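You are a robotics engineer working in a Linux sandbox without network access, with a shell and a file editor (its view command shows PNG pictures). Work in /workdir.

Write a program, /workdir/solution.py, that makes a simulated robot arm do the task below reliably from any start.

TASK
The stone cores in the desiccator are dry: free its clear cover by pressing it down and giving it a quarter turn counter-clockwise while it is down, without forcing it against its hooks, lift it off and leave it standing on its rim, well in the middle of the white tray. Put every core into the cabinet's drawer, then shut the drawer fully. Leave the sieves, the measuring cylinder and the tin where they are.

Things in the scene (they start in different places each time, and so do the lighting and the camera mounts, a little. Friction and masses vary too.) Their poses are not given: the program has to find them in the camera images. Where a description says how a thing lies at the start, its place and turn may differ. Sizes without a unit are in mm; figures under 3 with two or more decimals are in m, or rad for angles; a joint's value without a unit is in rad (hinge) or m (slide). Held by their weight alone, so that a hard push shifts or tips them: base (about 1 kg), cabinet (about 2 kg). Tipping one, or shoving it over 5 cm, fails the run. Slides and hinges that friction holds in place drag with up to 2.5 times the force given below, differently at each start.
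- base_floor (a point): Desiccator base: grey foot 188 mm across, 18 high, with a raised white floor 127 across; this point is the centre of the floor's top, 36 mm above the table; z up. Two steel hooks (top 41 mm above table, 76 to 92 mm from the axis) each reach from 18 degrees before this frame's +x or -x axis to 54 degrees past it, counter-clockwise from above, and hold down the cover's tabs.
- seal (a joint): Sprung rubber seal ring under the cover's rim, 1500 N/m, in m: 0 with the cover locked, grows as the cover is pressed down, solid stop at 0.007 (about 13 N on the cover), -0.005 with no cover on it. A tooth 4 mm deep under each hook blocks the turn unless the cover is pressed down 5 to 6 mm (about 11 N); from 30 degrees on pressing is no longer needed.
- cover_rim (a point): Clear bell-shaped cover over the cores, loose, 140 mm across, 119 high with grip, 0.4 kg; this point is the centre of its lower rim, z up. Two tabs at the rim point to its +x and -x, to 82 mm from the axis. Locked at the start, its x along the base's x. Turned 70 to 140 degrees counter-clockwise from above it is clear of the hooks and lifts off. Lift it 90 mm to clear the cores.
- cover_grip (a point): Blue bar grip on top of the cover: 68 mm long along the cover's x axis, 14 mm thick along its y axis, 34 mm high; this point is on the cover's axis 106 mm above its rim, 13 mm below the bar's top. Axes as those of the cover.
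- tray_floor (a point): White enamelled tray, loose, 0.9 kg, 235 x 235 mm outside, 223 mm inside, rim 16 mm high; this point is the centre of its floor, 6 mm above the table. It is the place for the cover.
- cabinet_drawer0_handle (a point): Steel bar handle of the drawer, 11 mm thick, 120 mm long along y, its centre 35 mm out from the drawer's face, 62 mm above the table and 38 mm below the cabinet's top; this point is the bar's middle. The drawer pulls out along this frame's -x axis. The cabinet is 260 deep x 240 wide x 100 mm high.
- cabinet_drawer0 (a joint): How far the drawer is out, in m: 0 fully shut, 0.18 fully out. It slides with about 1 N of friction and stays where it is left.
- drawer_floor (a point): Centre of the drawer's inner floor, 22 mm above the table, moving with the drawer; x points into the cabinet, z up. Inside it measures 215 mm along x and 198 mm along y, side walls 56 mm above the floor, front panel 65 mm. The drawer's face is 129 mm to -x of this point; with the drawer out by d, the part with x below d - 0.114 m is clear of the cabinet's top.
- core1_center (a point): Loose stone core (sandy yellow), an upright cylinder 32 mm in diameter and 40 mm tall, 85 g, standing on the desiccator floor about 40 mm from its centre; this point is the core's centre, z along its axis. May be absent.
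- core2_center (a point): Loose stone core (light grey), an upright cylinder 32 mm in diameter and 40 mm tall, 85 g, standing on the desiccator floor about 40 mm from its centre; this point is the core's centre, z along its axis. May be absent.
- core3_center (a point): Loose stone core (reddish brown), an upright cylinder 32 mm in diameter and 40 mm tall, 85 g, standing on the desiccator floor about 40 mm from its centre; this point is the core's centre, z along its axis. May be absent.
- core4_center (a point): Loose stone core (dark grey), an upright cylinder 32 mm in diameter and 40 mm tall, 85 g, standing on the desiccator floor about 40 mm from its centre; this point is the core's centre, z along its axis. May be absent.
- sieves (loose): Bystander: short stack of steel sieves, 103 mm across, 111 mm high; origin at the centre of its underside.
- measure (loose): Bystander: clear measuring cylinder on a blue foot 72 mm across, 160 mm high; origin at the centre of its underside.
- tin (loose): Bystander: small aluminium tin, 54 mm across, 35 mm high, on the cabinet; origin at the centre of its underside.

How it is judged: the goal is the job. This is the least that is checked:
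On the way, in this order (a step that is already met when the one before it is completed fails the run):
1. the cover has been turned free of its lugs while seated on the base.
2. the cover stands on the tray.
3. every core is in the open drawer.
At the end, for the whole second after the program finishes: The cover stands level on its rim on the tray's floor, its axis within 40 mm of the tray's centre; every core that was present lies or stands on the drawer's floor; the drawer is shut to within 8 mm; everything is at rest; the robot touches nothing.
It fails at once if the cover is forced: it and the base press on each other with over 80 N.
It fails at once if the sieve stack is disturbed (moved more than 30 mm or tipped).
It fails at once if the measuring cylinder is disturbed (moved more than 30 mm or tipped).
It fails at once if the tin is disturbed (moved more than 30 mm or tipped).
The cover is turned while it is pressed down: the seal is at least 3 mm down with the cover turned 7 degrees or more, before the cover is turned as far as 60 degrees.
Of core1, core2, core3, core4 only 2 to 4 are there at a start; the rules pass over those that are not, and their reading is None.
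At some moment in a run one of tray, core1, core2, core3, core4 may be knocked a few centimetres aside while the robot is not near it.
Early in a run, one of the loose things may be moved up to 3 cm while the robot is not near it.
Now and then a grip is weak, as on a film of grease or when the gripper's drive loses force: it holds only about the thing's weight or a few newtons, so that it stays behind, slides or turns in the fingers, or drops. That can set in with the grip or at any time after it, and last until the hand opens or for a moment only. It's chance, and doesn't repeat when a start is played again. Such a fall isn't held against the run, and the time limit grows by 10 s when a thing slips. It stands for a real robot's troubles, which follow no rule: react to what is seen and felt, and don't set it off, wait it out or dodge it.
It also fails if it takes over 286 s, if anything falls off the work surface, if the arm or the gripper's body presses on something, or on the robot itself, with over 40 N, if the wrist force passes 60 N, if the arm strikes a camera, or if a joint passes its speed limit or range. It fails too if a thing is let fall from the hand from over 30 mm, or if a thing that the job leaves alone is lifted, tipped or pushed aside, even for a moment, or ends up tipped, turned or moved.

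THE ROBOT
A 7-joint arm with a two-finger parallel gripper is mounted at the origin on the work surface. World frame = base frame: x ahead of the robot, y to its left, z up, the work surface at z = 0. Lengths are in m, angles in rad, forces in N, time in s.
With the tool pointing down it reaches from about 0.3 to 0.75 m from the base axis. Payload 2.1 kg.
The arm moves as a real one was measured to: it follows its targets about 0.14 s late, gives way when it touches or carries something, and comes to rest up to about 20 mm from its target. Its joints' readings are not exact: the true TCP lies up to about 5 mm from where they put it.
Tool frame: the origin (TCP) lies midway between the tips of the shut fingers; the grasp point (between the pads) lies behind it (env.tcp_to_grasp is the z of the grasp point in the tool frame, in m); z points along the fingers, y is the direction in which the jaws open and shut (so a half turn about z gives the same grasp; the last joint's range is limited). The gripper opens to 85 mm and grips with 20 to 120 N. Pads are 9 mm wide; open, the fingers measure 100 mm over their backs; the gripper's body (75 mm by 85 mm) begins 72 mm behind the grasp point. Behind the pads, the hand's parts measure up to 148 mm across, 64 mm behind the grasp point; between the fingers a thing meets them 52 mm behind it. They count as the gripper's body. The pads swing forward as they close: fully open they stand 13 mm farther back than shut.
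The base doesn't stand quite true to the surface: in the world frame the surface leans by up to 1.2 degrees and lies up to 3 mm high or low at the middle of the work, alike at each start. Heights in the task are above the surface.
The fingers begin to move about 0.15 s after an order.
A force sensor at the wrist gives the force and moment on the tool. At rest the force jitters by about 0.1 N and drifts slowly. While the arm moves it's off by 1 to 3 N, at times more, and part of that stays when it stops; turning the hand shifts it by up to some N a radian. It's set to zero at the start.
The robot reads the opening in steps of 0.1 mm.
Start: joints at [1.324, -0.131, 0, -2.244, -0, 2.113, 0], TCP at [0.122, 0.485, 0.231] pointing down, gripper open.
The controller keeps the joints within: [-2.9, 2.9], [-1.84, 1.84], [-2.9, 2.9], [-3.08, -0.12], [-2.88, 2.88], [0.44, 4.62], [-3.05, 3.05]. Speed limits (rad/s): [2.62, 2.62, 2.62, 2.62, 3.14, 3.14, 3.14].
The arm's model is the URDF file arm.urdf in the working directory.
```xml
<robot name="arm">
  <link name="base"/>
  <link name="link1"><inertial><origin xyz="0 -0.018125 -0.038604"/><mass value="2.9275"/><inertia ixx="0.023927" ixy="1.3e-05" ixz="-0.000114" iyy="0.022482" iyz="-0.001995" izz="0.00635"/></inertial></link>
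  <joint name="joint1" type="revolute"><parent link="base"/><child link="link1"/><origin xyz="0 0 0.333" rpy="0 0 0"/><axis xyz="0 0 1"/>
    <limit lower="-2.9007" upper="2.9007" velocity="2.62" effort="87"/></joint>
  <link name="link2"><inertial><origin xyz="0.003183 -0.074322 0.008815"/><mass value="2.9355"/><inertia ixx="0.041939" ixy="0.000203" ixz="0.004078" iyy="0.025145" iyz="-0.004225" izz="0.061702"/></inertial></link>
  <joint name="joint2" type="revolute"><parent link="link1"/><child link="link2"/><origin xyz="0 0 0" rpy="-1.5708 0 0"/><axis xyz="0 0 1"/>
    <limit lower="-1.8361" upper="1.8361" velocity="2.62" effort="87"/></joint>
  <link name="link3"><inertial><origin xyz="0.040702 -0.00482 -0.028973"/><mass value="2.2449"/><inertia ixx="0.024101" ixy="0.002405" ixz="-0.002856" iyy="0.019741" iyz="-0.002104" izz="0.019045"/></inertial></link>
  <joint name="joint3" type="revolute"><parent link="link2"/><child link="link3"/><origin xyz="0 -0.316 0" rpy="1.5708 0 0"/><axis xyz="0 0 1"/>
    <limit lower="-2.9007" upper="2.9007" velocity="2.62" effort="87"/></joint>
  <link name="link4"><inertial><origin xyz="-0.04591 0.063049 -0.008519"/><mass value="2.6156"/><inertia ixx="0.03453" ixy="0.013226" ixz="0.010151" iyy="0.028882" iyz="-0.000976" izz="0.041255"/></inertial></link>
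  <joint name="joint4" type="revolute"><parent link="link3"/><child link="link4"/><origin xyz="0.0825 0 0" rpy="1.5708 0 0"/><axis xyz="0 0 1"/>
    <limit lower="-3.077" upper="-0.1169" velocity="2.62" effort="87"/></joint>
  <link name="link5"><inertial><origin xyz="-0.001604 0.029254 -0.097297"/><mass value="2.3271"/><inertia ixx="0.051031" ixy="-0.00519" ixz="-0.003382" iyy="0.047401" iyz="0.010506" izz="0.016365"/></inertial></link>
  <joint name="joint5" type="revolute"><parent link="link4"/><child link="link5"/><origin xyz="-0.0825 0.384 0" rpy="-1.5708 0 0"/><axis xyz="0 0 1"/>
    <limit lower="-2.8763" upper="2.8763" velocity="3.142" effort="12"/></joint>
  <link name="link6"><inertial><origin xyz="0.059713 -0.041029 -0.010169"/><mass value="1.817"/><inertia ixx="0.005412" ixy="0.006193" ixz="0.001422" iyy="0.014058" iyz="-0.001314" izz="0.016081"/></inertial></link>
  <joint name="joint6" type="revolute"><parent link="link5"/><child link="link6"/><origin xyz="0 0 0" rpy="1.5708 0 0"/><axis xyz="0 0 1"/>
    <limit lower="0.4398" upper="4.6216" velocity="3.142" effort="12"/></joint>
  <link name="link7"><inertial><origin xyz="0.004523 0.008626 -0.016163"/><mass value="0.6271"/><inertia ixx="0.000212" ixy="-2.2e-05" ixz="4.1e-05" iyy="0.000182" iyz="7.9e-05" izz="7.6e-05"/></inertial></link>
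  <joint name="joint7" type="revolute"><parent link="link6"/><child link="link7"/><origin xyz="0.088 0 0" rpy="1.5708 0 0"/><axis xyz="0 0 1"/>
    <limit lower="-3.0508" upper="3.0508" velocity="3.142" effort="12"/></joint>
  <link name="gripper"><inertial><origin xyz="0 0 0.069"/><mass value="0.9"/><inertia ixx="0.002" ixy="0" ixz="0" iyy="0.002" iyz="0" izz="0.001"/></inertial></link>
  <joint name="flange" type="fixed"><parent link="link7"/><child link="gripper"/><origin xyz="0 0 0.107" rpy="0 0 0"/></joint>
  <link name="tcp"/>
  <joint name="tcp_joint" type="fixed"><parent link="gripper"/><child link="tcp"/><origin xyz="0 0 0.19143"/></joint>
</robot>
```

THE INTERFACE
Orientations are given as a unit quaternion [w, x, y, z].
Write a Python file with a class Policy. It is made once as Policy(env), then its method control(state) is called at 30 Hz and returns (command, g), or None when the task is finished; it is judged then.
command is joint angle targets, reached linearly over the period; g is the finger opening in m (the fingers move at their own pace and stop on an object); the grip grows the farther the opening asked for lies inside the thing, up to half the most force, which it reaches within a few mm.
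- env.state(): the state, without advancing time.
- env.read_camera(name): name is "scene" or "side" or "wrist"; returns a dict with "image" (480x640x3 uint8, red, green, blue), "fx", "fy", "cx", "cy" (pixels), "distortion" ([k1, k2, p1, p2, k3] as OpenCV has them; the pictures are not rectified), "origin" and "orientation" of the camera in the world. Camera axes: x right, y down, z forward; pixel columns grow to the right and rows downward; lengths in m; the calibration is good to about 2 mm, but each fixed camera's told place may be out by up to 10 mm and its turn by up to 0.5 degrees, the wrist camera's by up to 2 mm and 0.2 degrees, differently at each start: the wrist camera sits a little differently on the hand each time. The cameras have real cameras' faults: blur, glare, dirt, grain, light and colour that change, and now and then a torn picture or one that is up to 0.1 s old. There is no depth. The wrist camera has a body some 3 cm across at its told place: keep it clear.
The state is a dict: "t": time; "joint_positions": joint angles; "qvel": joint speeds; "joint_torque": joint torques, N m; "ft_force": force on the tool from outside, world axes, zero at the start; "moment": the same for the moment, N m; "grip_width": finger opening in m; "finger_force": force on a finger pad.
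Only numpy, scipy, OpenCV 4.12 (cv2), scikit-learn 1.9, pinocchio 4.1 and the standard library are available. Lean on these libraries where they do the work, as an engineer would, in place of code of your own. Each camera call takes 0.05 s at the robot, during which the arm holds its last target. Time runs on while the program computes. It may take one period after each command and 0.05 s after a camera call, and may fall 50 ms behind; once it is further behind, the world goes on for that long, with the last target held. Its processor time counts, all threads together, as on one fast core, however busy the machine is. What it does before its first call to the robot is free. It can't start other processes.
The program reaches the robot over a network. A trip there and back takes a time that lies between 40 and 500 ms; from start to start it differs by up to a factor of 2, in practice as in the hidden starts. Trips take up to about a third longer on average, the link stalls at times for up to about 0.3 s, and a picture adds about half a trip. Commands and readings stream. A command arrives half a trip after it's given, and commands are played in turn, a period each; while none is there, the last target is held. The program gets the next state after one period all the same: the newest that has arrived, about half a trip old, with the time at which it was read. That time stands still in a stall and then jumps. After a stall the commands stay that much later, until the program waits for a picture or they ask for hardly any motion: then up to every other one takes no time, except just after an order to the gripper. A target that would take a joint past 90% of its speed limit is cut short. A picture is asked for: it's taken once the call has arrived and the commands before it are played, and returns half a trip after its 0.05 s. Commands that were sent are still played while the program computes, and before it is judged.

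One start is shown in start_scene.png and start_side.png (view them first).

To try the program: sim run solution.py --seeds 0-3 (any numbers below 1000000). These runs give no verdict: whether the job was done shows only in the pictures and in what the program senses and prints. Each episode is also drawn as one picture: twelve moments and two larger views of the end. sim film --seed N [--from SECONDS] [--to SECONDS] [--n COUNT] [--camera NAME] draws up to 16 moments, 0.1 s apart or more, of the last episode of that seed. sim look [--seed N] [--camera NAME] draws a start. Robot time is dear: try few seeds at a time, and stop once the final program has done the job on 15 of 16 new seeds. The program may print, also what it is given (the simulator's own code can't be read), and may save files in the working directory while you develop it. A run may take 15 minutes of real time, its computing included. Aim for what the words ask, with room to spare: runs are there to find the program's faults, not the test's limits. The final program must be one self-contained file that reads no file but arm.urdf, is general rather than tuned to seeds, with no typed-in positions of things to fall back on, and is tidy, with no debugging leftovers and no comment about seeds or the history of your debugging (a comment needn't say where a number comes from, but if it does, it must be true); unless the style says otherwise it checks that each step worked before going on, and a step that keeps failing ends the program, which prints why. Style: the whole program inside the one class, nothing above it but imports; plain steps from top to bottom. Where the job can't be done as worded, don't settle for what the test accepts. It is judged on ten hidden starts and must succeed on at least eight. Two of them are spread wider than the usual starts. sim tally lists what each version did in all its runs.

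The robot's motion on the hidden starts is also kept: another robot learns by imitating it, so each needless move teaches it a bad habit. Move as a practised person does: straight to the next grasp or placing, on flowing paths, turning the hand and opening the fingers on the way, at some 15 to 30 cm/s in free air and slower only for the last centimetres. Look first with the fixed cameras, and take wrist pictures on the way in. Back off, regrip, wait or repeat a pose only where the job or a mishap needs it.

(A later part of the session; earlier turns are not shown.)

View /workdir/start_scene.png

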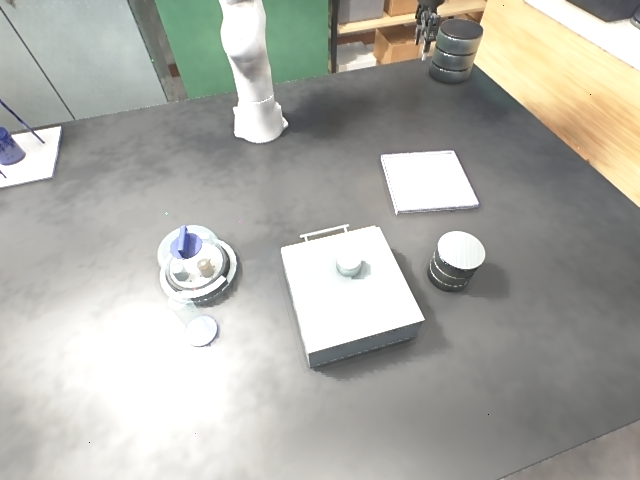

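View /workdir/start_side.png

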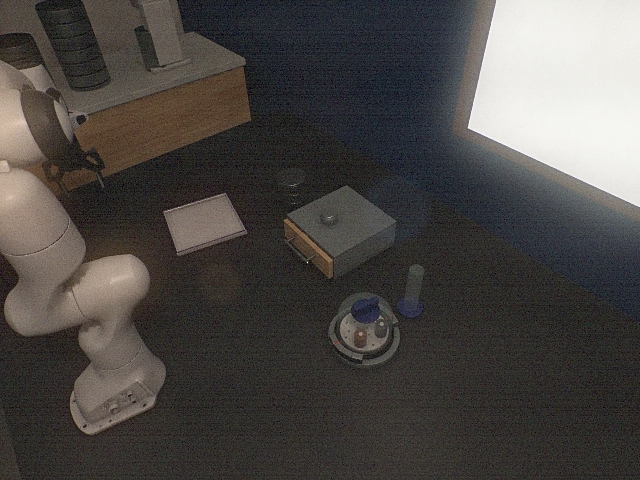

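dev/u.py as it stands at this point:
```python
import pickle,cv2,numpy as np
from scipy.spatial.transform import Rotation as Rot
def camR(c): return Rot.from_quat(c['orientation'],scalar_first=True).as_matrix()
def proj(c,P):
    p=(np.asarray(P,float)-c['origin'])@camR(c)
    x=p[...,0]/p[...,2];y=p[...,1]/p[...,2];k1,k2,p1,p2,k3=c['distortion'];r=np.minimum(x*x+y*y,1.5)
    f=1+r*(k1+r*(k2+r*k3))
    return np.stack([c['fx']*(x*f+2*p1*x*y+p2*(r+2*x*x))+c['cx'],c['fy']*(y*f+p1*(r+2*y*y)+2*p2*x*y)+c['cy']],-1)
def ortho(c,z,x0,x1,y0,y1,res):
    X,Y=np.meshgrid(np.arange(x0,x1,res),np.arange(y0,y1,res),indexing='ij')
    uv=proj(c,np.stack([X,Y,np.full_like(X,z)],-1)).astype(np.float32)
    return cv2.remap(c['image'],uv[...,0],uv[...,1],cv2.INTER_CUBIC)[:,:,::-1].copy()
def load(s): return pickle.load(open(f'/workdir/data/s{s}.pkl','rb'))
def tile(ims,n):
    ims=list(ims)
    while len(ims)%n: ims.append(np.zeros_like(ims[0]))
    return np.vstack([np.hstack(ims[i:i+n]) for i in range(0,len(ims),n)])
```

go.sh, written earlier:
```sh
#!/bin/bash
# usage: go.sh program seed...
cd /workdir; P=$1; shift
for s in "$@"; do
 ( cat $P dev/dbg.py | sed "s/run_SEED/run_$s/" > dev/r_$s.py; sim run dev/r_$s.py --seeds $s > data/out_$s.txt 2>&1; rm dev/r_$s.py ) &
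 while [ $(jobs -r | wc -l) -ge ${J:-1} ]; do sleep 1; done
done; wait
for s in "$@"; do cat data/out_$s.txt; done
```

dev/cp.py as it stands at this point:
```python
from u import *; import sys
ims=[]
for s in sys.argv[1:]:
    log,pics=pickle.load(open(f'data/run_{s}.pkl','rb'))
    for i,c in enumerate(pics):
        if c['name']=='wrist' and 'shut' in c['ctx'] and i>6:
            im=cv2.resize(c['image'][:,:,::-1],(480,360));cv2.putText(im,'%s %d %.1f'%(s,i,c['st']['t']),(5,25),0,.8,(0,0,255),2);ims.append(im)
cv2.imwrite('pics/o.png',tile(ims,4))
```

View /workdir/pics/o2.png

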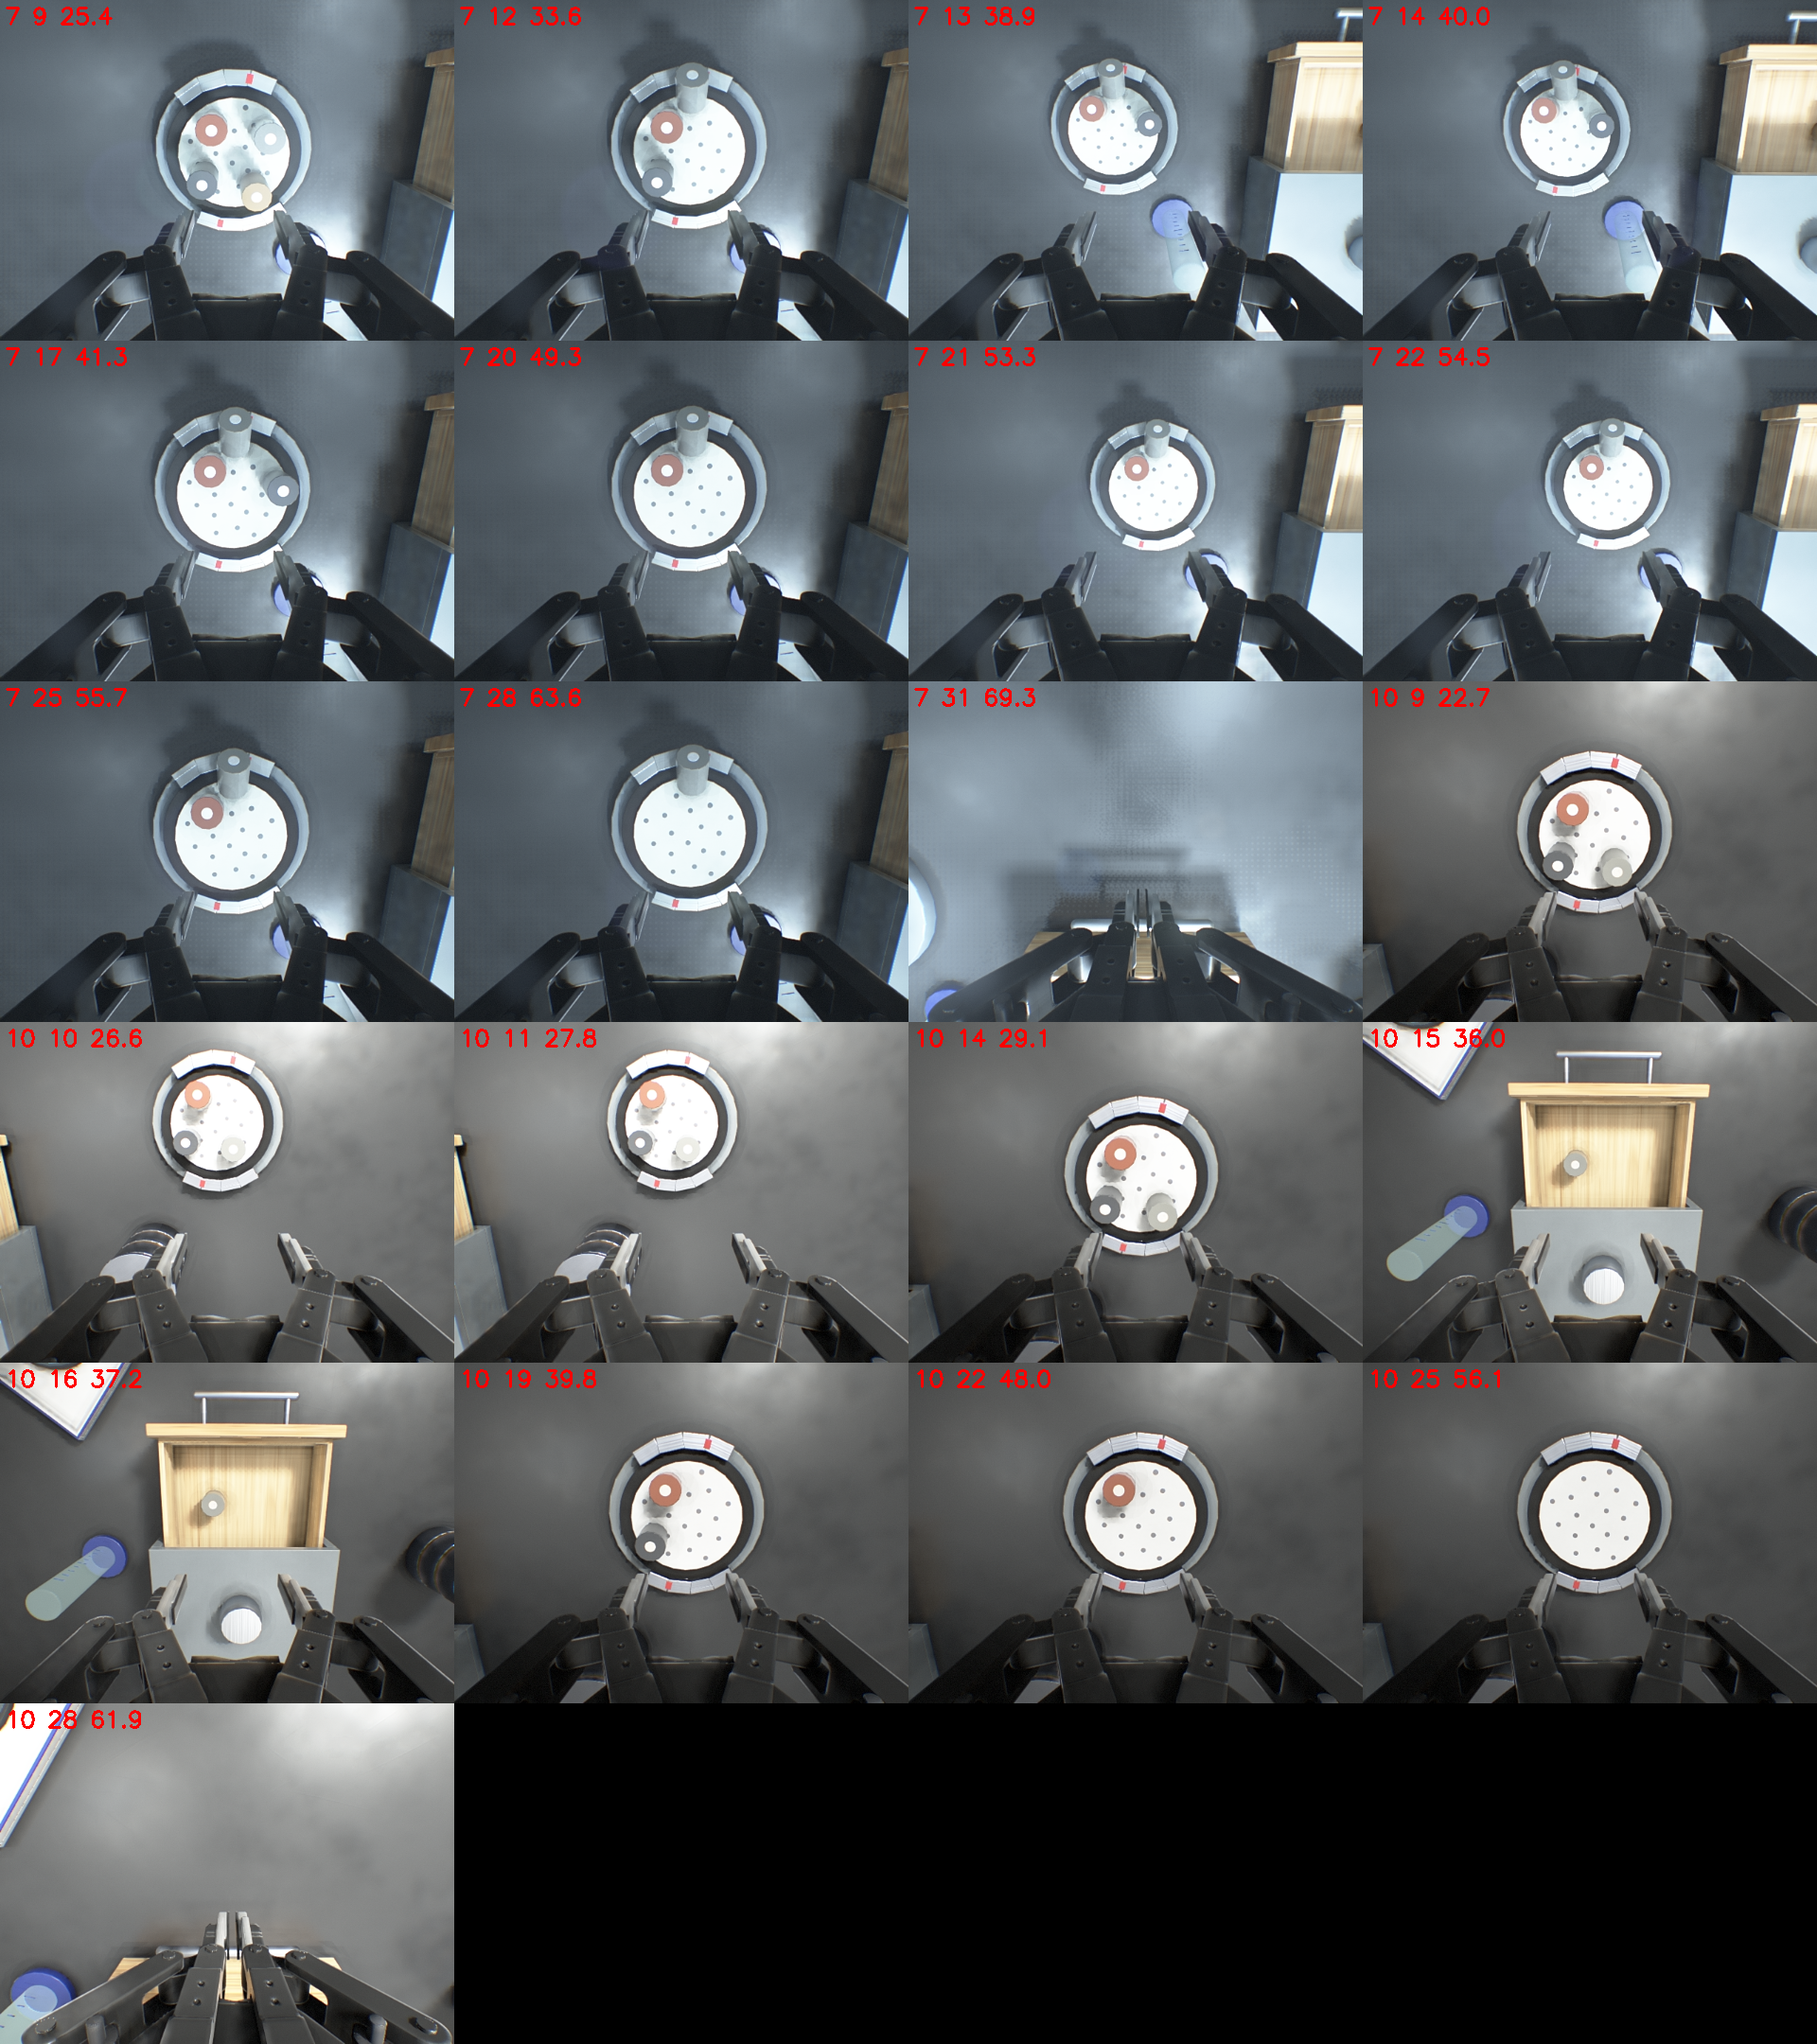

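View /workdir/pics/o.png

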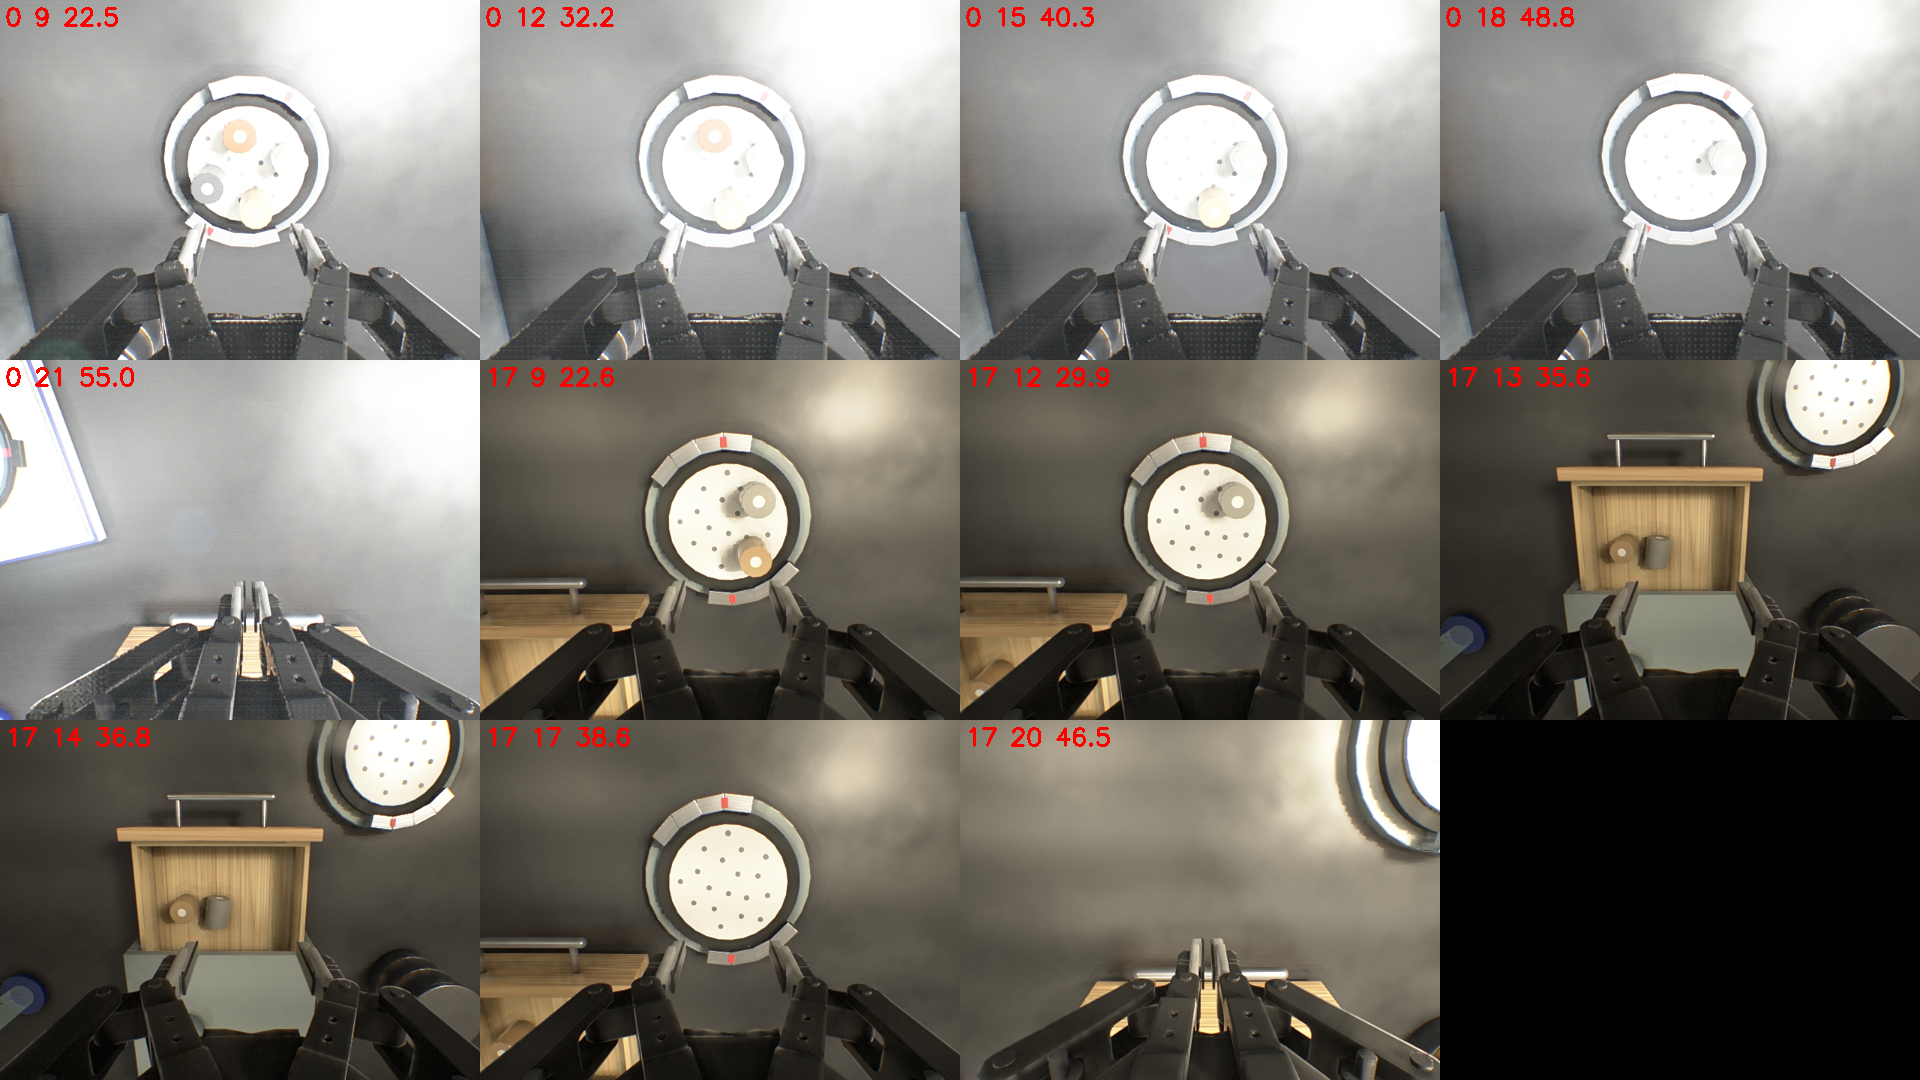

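```bash
cd /workdir && cat solution.py > dev/collect.py; cat >> dev/collect.py <<'E'

_Q=Policy
class Policy(_Q):
    def job(self):
        self.take_over_arm(); self.survey()
        yield from self.move_cover_to_tray()
        self.look('scene');self.look('side')
        yield from self.open_drawer()
        self.look('scene');self.look('side')
        rng=np.random.default_rng(int(abs(self.base[0])*1e6))
        hover = self.shifted(np.r_[self.base[:2], 0.17, self.shut[3]],x=0.02)
        for n in range(5):
            yield from self.move(*self.route(hover), opening=0.052)
            view=self.look('wrist')
            base = self.search([view], self.base_shape, self.base, 0.02, 0.002)[0]
            self.base = self.fit(view, self.base_shape, base, [0.01, 0.01, 0.002])
            floor = self.shifted(self.base, z=self.BASE_FLOOR);cores=[]
            while len(cores) < 4:
                core, score = self.search([view], self.core_shape, floor, 0.045, 0.0015, skip=[(c, 0.035) for c in cores])
                if score<0.38: break
                cores.append(self.fit(view, self.core_shape, core, [0.01, 0.01], (3, 2)))
            if not cores: break
            core=self.next_core(cores)
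            yield from self.descend(self.shifted(core, z=self.TCP_ABOVE_CORE_FOOT), 0.045)
            yield from self.grip(0.025, 0.036)
            if n%2==0:
                d=(core-self.base)*[1,1,0,0];d/=np.linalg.norm(d)
                yield from self.move((self.goal+[0,0,.012,0],.1),(self.goal+d*rng.uniform(.028,.05)+[0,0,.012,0],.1),blend=.3)
                self.opening=.06;yield from self.wait(.5)
                self.lead_in=[(self.shifted(self.goal,z=.07),.17)]
                continue
            self.tracking=True
            self.lead_in=[(self.shifted(self.goal,z=.07),.17)]
            tgt=self.shifted(self.shut,x=-.06,z=.12);r=rng.uniform(.05,.11)
            def u():
                if np.linalg.norm((self.goal-self.base)[:2])>r: self.opening=.05
                return self.state['grip_width']>.045
            yield from self.move(*self.route(tgt),until=u)
            print('drop',self.hand())
        mid=hover*[1,.7,1,1]
        yield from self.move((np.r_[mid[:2]+[.04,0],.28,self.shut[3]], self.STEADY),opening=.07)
        self.look('wrist')
        yield from self.move((np.r_[hover[:2]+[.04,0],.25,self.shut[3]], self.STEADY))
        self.look('wrist')
        yield from self.move((self.shifted(self.shut,x=-.02,z=.2), self.FAST))
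        self.look('wrist')
        self.look('scene');self.look('side')
E
J=4 dev/go.sh dev/collect.py 4 12 14 21 | grep -E "seed|drop|room|Stop|Trace"; cp data/run_{4,12,14,21}.pkl data/col/; cat > dev/cp.py <<'E'
from u import *; import sys
ims=[]
for s in sys.argv[1:]:
    log,pics=pickle.load(open(f'data/run_{s}.pkl','rb'))
    for i in range(len(pics)-7,len(pics)-1):
            c=pics[i]
            im=c['image'][:,:,::-1].copy()
            if c['name']!='wrist':
                u,w=proj(c,c['ctx']['base'][:3]*[1,.8,1]); im=cv2.resize(cv2.getRectSubPix(im,(320,240),(float(u),float(w))),(640,480))
            cv2.putText(im,'%s %d %.1f'%(s,i,c['st']['t']),(5,25),0,.8,(0,0,255),2);ims.append(im)
cv2.imwrite('pics/o.png',tile(ims,3))
E
python dev/cp.py 4 12; cp pics/o.png pics/o2.png; python dev/cp.py 14 21
```

View /workdir/pics/o2.png

View /workdir/pics/o.png

```text
seed 4: ran (39.43 s, 0.26 s of it while the program computed)
    out 0.0000 room 0.090
    drop [ 0.4656  0.2635  0.1201 -0.0059]
seed 4 drawn, picture: /workdir/pics/film_84_4.png
seed 12: ran (43.96 s, 0.16 s of it while the program computed)
    out 0.0071 room 1.035
    drop [ 0.5097 -0.0633  0.118   0.0091]
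seed 12 drawn, picture: /workdir/pics/film_81_12.png
seed 14: ran (49.52 s, 0.23 s of it while the program computed)
    out 0.0080 room 0.246
    drop [ 0.5005 -0.1355  0.121   0.0296]
    drop [ 0.4795 -0.1408  0.1208  0.0309]
seed 14 drawn, picture: /workdir/pics/film_82_14.png
seed 21: ran (48.13 s, 0.2 s of it while the program computed)
    out 0.0091 room 1.035
    drop [0.4743 0.0595 0.1243 0.1043]
    drop [0.4767 0.0738 0.1225 0.1048]
seed 21 drawn, picture: /workdir/pics/film_83_21.png
```

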